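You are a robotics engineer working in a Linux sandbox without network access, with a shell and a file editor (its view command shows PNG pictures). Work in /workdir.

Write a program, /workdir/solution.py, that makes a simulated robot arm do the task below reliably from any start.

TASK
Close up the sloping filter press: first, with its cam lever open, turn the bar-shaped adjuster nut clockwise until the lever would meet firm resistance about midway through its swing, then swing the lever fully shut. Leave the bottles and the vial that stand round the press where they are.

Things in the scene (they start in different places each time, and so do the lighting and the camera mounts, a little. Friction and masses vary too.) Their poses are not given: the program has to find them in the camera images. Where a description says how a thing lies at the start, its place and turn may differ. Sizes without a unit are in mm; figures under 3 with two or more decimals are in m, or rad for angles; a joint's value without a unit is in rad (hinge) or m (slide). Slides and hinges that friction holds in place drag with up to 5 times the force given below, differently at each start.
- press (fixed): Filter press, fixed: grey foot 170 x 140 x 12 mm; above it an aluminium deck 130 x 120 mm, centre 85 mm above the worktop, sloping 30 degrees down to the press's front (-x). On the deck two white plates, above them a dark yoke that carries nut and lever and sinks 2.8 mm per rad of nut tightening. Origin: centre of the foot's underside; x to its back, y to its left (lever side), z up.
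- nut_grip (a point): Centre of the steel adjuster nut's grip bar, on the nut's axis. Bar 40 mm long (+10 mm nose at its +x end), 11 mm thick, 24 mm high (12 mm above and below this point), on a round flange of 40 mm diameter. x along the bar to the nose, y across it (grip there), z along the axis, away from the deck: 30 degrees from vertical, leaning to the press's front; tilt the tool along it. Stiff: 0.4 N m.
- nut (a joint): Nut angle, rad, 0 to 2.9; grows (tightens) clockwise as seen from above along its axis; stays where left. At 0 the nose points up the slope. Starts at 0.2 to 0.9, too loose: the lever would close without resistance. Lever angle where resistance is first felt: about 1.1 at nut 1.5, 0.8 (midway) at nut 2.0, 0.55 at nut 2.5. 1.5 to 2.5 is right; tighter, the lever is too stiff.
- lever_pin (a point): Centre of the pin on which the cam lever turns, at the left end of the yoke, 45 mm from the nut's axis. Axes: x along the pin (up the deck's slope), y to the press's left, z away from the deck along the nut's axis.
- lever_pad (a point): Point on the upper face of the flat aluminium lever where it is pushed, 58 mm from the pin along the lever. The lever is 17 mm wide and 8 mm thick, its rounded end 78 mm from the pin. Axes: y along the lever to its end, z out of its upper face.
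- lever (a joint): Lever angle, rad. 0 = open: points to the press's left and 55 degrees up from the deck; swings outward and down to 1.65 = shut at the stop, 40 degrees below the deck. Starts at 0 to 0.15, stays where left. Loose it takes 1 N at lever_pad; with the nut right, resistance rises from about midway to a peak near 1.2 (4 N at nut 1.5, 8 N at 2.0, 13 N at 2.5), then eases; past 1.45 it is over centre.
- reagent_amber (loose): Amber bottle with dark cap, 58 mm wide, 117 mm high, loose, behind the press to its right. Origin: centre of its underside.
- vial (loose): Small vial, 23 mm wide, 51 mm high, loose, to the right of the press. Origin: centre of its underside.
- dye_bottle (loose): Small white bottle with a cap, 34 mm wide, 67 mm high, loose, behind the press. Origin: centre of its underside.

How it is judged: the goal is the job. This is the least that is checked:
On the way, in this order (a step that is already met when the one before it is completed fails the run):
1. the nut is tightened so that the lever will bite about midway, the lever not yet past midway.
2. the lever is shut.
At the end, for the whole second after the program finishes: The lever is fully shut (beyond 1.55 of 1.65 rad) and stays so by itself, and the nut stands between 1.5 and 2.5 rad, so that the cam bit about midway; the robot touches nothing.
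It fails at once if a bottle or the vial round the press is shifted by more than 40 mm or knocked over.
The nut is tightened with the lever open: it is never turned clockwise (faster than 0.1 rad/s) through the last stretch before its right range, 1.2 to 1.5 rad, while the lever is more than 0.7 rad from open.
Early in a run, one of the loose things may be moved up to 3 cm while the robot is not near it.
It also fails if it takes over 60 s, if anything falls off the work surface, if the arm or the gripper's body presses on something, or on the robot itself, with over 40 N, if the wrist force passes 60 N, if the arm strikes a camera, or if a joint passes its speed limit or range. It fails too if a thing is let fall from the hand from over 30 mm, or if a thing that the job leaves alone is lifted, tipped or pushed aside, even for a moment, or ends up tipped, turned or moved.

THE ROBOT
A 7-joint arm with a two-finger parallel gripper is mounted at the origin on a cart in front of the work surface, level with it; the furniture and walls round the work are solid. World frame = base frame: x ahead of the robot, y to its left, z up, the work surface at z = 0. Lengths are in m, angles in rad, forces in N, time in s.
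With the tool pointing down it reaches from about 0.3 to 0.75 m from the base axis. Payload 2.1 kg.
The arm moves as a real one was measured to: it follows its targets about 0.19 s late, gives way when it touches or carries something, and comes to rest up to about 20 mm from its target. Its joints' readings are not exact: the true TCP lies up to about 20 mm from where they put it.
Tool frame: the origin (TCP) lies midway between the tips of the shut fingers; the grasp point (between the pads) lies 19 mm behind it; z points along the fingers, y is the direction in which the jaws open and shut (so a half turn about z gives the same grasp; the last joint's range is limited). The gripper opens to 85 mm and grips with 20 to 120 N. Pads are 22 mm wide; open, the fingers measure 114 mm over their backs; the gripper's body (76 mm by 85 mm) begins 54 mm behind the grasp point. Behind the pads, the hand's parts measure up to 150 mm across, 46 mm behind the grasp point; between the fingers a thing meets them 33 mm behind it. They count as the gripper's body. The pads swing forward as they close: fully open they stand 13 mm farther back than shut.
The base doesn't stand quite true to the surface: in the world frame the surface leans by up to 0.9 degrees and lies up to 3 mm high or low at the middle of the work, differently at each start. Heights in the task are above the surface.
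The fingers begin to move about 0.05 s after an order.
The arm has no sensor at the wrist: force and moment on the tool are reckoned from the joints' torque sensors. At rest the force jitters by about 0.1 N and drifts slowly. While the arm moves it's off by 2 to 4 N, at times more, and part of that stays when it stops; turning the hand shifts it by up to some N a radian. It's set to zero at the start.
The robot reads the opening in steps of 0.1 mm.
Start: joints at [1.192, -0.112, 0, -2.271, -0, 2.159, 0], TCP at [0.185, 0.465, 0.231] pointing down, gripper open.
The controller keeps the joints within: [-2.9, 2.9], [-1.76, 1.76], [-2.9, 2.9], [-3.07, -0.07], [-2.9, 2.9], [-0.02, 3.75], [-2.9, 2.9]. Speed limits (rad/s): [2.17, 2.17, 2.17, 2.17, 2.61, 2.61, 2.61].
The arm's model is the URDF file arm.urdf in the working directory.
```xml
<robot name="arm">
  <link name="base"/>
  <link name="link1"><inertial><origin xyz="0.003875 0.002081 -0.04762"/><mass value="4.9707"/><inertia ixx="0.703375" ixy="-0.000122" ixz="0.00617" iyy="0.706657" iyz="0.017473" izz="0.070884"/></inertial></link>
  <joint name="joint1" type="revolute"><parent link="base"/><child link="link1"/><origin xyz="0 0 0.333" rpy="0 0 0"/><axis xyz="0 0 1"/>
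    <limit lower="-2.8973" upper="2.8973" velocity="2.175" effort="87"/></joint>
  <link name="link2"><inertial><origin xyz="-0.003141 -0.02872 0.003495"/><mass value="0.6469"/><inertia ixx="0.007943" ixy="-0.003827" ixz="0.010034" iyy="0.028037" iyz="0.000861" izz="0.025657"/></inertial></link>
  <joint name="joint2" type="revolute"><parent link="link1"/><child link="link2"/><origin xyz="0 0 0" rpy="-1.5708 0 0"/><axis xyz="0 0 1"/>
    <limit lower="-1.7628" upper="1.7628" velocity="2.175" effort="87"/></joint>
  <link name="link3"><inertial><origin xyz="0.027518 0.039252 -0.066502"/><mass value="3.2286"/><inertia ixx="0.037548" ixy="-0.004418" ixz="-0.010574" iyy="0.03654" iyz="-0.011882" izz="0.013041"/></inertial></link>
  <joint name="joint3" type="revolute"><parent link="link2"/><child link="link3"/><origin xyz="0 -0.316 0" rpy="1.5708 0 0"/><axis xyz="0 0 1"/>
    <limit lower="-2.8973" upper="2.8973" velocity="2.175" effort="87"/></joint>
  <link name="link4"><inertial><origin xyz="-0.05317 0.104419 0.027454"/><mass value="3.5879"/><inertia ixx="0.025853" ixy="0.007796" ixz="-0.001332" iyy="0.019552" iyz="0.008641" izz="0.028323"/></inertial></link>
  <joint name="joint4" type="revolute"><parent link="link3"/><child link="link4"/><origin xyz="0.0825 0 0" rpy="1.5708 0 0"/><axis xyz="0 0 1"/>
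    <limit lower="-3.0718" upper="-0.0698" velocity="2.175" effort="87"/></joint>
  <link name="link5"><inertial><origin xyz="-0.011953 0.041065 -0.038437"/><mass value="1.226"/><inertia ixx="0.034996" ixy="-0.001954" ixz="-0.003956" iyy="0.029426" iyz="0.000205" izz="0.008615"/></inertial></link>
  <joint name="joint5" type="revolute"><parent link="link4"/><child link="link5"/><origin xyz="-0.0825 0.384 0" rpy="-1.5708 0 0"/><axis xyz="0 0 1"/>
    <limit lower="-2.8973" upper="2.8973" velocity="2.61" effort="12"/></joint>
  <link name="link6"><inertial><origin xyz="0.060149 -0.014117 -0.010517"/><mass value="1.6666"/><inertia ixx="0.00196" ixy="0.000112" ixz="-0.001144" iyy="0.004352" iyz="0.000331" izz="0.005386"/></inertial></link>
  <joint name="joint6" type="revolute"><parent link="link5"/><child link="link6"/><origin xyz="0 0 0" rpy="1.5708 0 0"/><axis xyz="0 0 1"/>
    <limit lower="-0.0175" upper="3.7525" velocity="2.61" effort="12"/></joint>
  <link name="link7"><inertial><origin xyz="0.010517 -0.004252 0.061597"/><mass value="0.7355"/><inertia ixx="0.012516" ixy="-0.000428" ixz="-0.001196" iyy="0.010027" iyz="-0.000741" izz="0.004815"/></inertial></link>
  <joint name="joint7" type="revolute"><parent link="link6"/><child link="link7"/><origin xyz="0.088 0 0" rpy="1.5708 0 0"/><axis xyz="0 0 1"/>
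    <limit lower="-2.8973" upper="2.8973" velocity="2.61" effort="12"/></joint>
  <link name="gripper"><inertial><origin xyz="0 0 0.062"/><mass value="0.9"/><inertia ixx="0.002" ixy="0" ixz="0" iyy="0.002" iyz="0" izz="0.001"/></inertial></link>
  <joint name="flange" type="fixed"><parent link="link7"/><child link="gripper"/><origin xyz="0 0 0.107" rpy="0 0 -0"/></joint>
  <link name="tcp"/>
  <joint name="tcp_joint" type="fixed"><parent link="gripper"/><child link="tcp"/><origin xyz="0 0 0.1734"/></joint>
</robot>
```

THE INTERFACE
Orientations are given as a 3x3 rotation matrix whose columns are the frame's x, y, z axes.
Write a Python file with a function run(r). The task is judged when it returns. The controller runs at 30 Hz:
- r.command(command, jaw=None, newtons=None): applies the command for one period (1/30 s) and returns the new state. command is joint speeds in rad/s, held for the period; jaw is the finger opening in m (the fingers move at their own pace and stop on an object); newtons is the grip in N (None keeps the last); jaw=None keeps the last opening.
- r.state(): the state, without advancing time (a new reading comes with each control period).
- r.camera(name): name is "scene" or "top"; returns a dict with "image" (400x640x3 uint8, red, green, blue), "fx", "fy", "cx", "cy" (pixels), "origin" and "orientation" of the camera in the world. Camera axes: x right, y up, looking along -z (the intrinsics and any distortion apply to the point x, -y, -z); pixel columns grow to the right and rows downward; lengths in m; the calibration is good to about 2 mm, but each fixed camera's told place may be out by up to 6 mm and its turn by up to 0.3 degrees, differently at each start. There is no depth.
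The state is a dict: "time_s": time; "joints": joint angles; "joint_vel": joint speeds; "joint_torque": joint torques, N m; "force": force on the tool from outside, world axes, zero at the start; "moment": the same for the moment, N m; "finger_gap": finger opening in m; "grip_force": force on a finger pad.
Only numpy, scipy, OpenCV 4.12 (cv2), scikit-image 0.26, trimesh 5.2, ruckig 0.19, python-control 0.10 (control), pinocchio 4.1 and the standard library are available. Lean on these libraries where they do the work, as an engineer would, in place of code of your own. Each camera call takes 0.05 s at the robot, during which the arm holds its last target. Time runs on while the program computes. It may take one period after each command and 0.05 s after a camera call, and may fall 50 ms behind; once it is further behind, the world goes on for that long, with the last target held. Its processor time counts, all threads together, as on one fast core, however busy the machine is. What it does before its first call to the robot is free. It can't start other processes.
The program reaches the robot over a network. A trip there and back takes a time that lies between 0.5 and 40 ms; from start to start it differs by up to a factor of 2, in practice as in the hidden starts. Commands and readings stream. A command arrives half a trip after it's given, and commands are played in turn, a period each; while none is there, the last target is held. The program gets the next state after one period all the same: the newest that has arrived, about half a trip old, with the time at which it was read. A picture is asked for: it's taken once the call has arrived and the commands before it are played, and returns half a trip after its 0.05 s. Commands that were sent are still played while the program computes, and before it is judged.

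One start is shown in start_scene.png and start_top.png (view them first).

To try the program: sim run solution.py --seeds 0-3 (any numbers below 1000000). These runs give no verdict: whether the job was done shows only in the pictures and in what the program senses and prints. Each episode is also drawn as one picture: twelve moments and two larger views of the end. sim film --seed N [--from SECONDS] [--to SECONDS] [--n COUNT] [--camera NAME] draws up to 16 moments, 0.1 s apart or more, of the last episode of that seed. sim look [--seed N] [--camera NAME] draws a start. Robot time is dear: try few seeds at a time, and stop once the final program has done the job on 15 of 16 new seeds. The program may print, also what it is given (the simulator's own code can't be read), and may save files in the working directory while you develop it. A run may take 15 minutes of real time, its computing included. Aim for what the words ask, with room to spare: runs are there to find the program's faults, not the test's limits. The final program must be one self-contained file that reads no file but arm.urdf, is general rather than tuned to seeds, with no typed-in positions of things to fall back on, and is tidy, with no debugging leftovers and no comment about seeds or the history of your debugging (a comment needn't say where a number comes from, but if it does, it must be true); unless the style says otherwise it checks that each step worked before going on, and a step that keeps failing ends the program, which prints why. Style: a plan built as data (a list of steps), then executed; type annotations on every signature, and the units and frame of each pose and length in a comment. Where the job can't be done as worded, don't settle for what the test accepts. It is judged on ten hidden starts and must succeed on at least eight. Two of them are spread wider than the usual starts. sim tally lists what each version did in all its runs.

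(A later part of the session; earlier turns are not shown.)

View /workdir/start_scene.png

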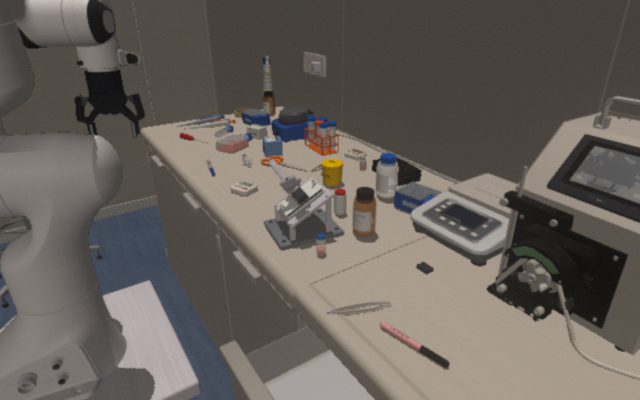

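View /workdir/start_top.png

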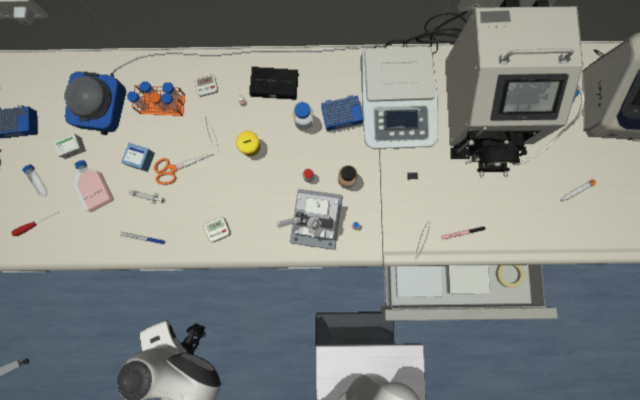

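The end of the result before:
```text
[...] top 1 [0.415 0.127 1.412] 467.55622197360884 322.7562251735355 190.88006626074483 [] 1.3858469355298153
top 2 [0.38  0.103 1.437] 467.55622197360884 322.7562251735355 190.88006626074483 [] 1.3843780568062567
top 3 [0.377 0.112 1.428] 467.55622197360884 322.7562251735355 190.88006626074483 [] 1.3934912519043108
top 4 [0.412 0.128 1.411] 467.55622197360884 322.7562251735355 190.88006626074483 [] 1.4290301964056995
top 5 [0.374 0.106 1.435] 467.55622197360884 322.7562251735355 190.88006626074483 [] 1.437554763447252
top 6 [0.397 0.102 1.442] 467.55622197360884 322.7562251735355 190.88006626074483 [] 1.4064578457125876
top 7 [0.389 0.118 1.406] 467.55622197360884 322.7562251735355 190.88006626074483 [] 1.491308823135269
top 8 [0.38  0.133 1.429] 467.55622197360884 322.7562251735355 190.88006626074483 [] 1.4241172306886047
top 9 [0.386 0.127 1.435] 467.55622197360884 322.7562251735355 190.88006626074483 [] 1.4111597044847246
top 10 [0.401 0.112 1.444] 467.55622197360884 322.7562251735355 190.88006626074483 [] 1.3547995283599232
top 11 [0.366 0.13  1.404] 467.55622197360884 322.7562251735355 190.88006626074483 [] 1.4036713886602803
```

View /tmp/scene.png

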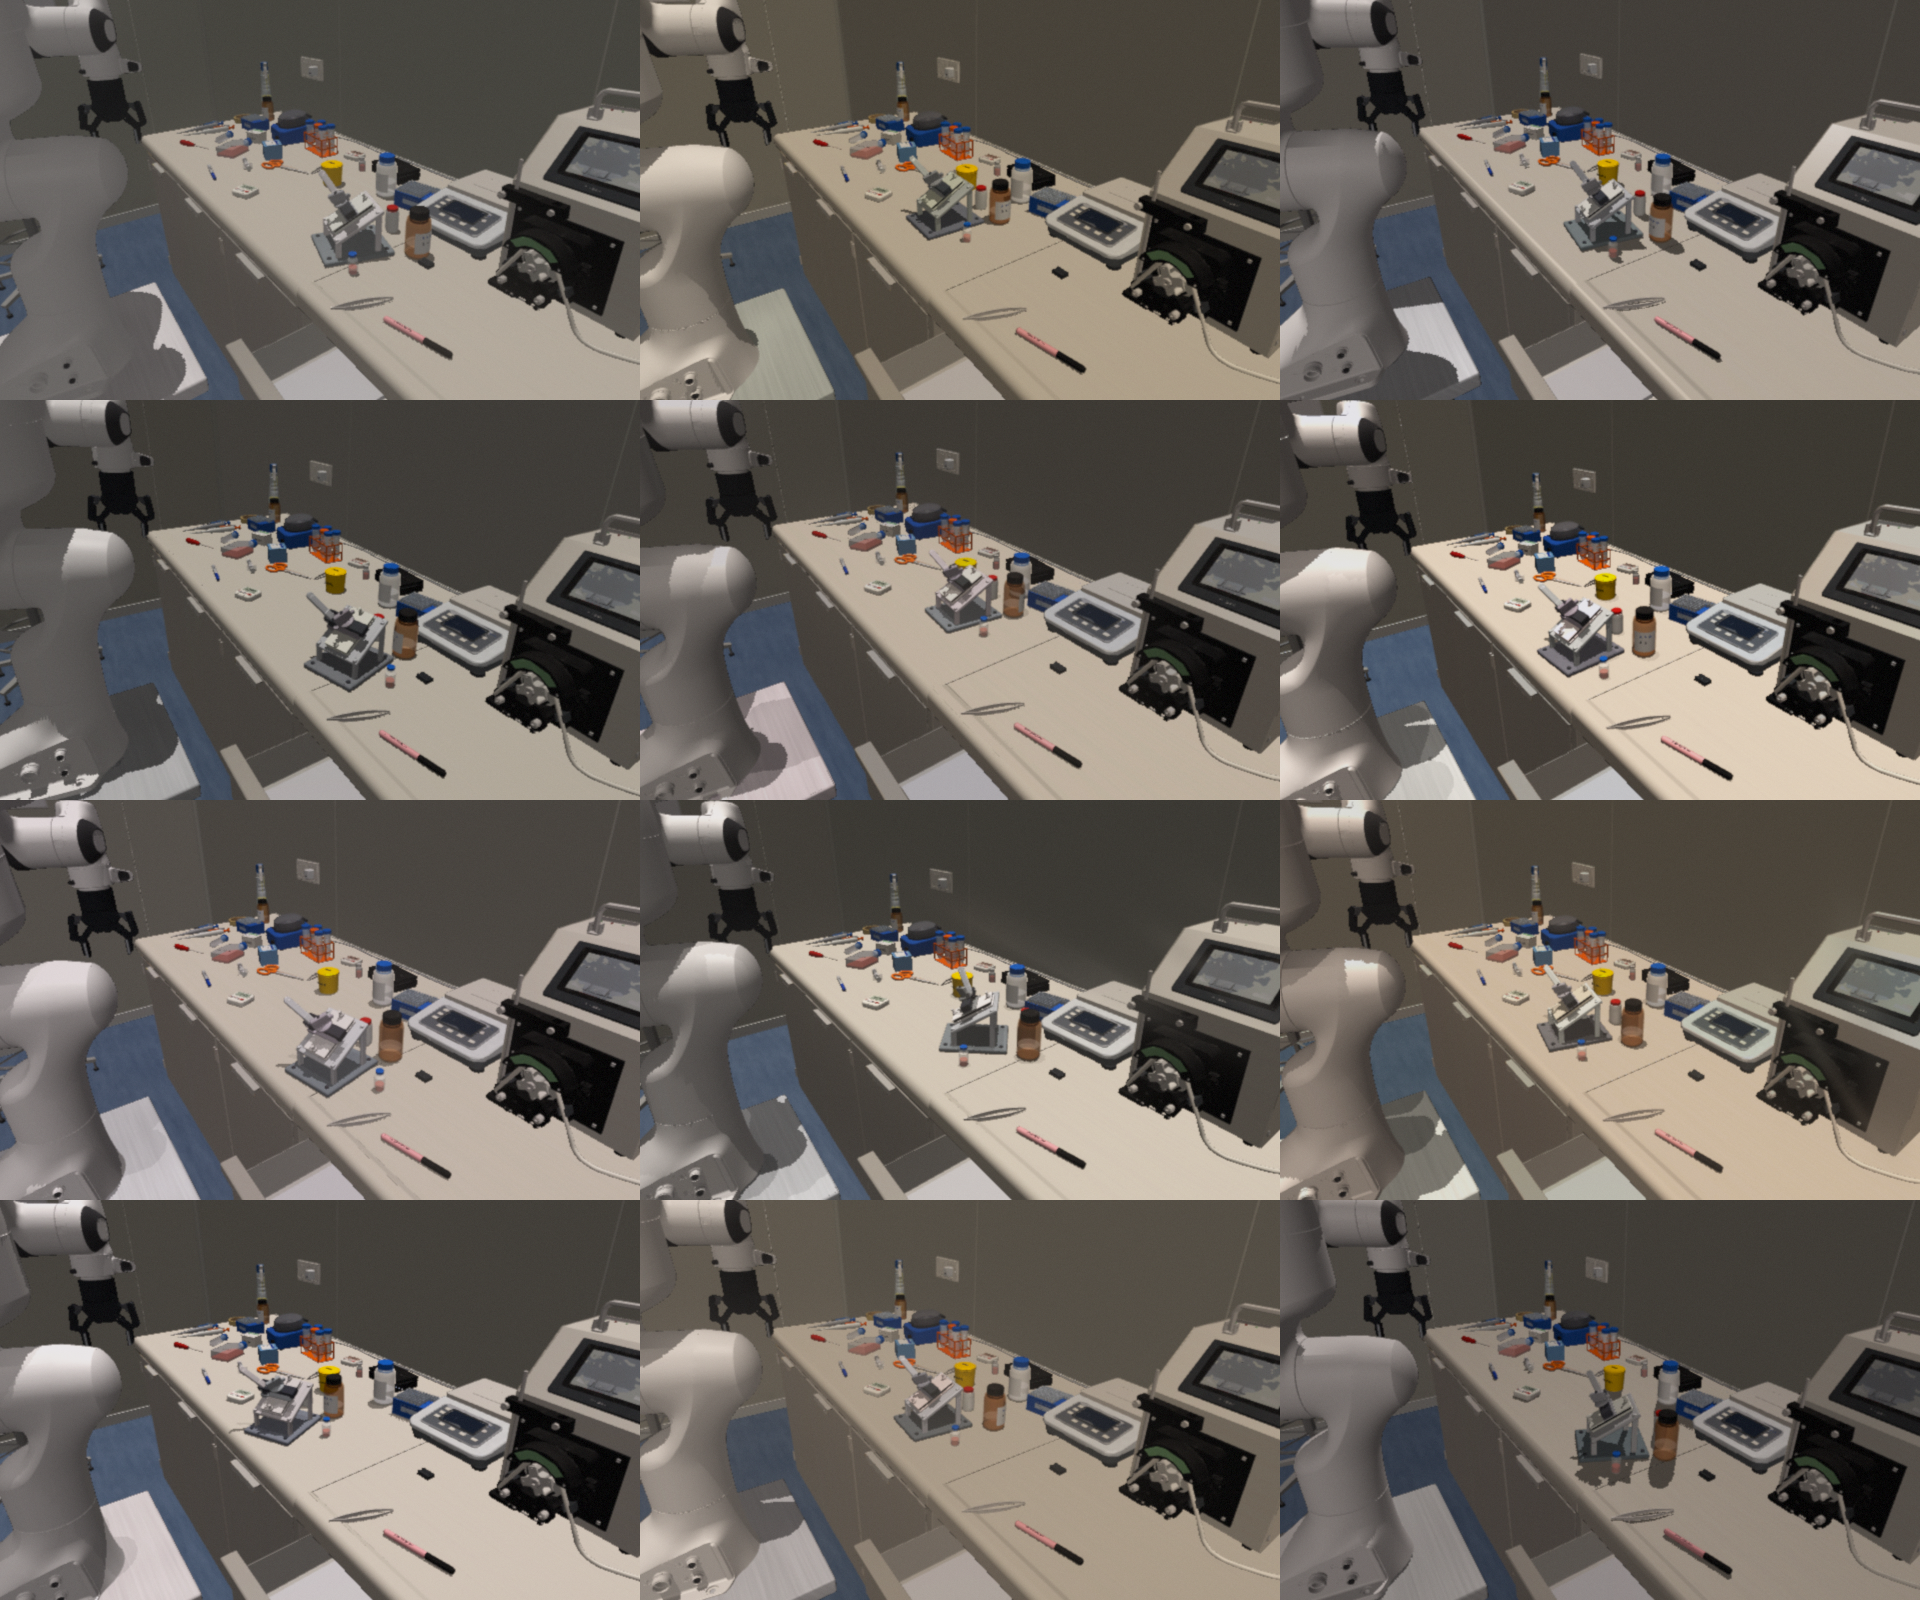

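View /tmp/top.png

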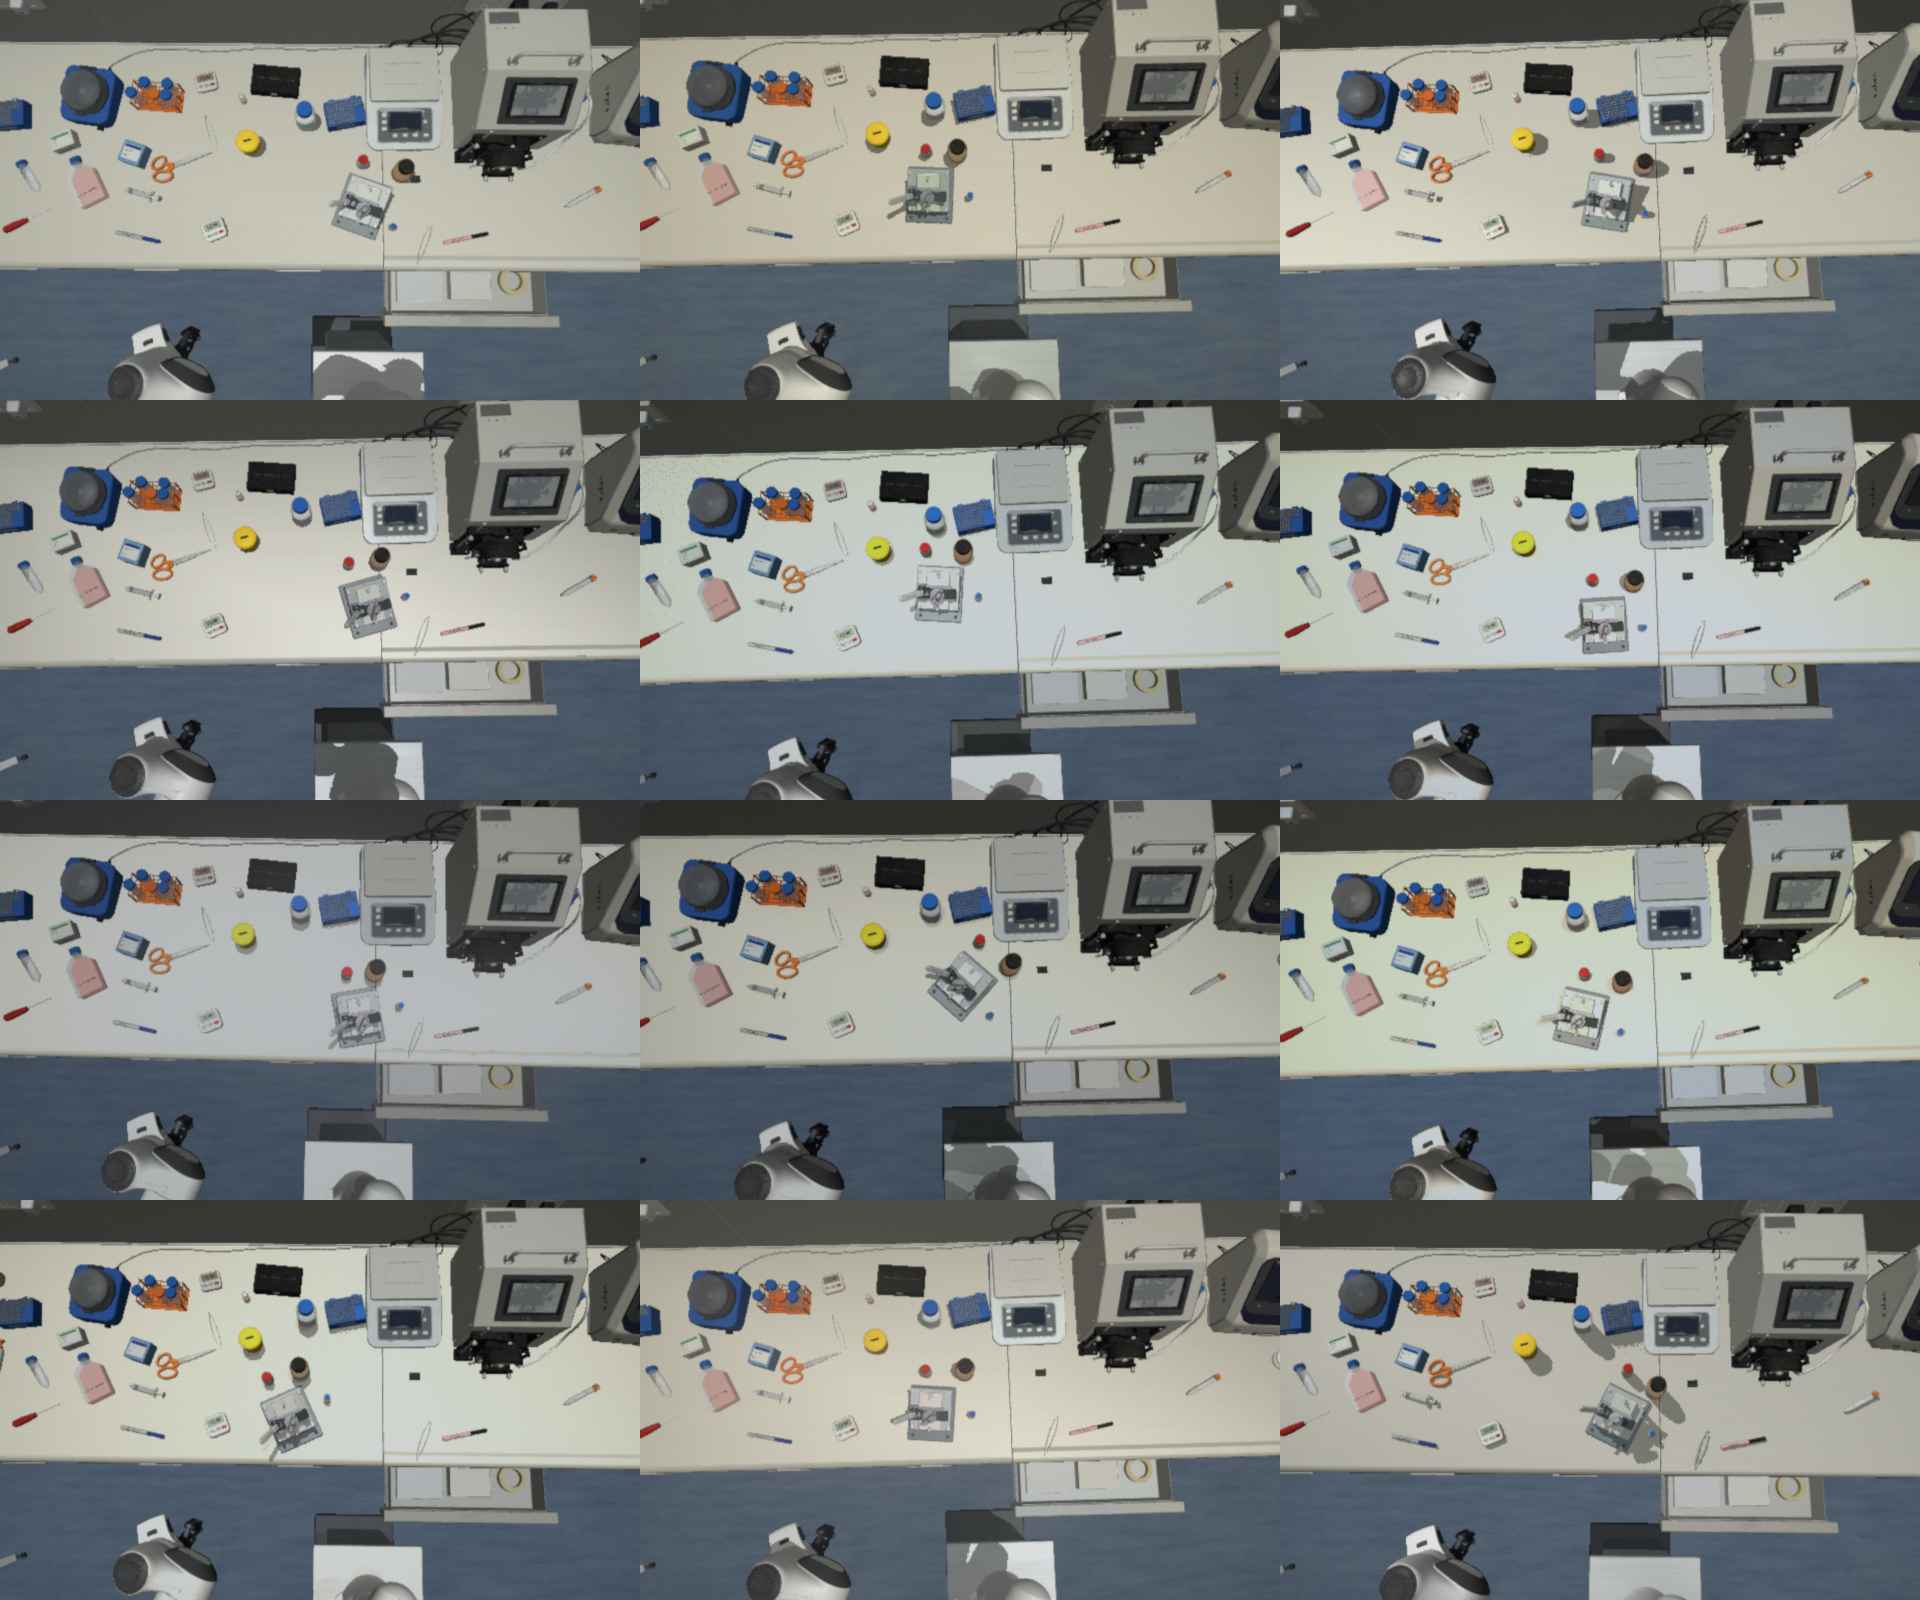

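```bash
cd /workdir; cat > common.py <<'E'
import pickle,cv2,numpy as np
np.set_printoptions(precision=4,suppress=True,linewidth=160)
def load(s): return pickle.load(open(f'data/s{s}.pkl','rb'))
def proj(c,P):
    q=(np.asarray(P)-c['origin'])@c['orientation']
    return np.stack([c['cx']+c['fx']*q[...,0]/-q[...,2],c['cy']+c['fy']*q[...,1]/q[...,2]],-1)
def back(c,uv,z):
    d=c['orientation']@np.array([(uv[0]-c['cx'])/c['fx'],-(uv[1]-c['cy'])/c['fy'],-1])
    return c['origin']+d*(z-c['origin'][2])/d[2]
TOP=[(362,206),(289,195),(328,201),(368,206),(299,194),(324,225),(358,218),(322,186),(301,218),(291,220),(291,213),(338,218)]
E
python -c "
from common import *
for n in('scene','top'):
    ims=[]
    for s in range(12):
        d=load(s);P=back(d['top'],TOP[s],0.01);print(P)
        c=d[n];u,v=proj(c,P+[0,0,.085]).astype(int);h=54 if n=='scene' else 40
        im=((c['image'].astype(float)+d[n+'2']['image'])/2)[v-h:v+h,u-h:u+h,::-1]
        im=np.clip(im*230/np.percentile(im,98),0,255).astype(np.uint8)
        ims.append(cv2.resize(im,(640,640),interpolation=cv2.INTER_CUBIC))
    for k in range(2):cv2.imwrite(f'/tmp/{n}{k}.png',np.vstack([np.hstack(ims[k*6+i*3:k*6+i*3+3]) for i in range(2)]))
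"
```

View /tmp/scene0.png

View /tmp/top0.png

View /tmp/scene1.png

View /tmp/top1.png

```text
[0.5767 0.015  0.01  ]
[0.5758 0.2186 0.01  ]
[0.574 0.107 0.01 ]
[ 0.5526 -0.0158  0.01  ]
[0.619  0.1835 0.01  ]
[0.5074 0.1163 0.01  ]
[0.518  0.0025 0.01  ]
[0.613  0.0984 0.01  ]
[0.5344 0.1784 0.01  ]
[0.5242 0.235  0.01  ]
[0.5397 0.1995 0.01  ]
[0.5409 0.0777 0.01  ]
[0.5767 0.015  0.01  ]
[0.5758 0.2186 0.01  ]
[0.574 0.107 0.01 ]
[ 0.5526 -0.0158  0.01  ]
[0.619  0.1835 0.01  ]
[0.5074 0.1163 0.01  ]
[0.518  0.0025 0.01  ]
[0.613  0.0984 0.01  ]
[0.5344 0.1784 0.01  ]
[0.5242 0.235  0.01  ]
[0.5397 0.1995 0.01  ]
[0.5409 0.0777 0.01  ]
```

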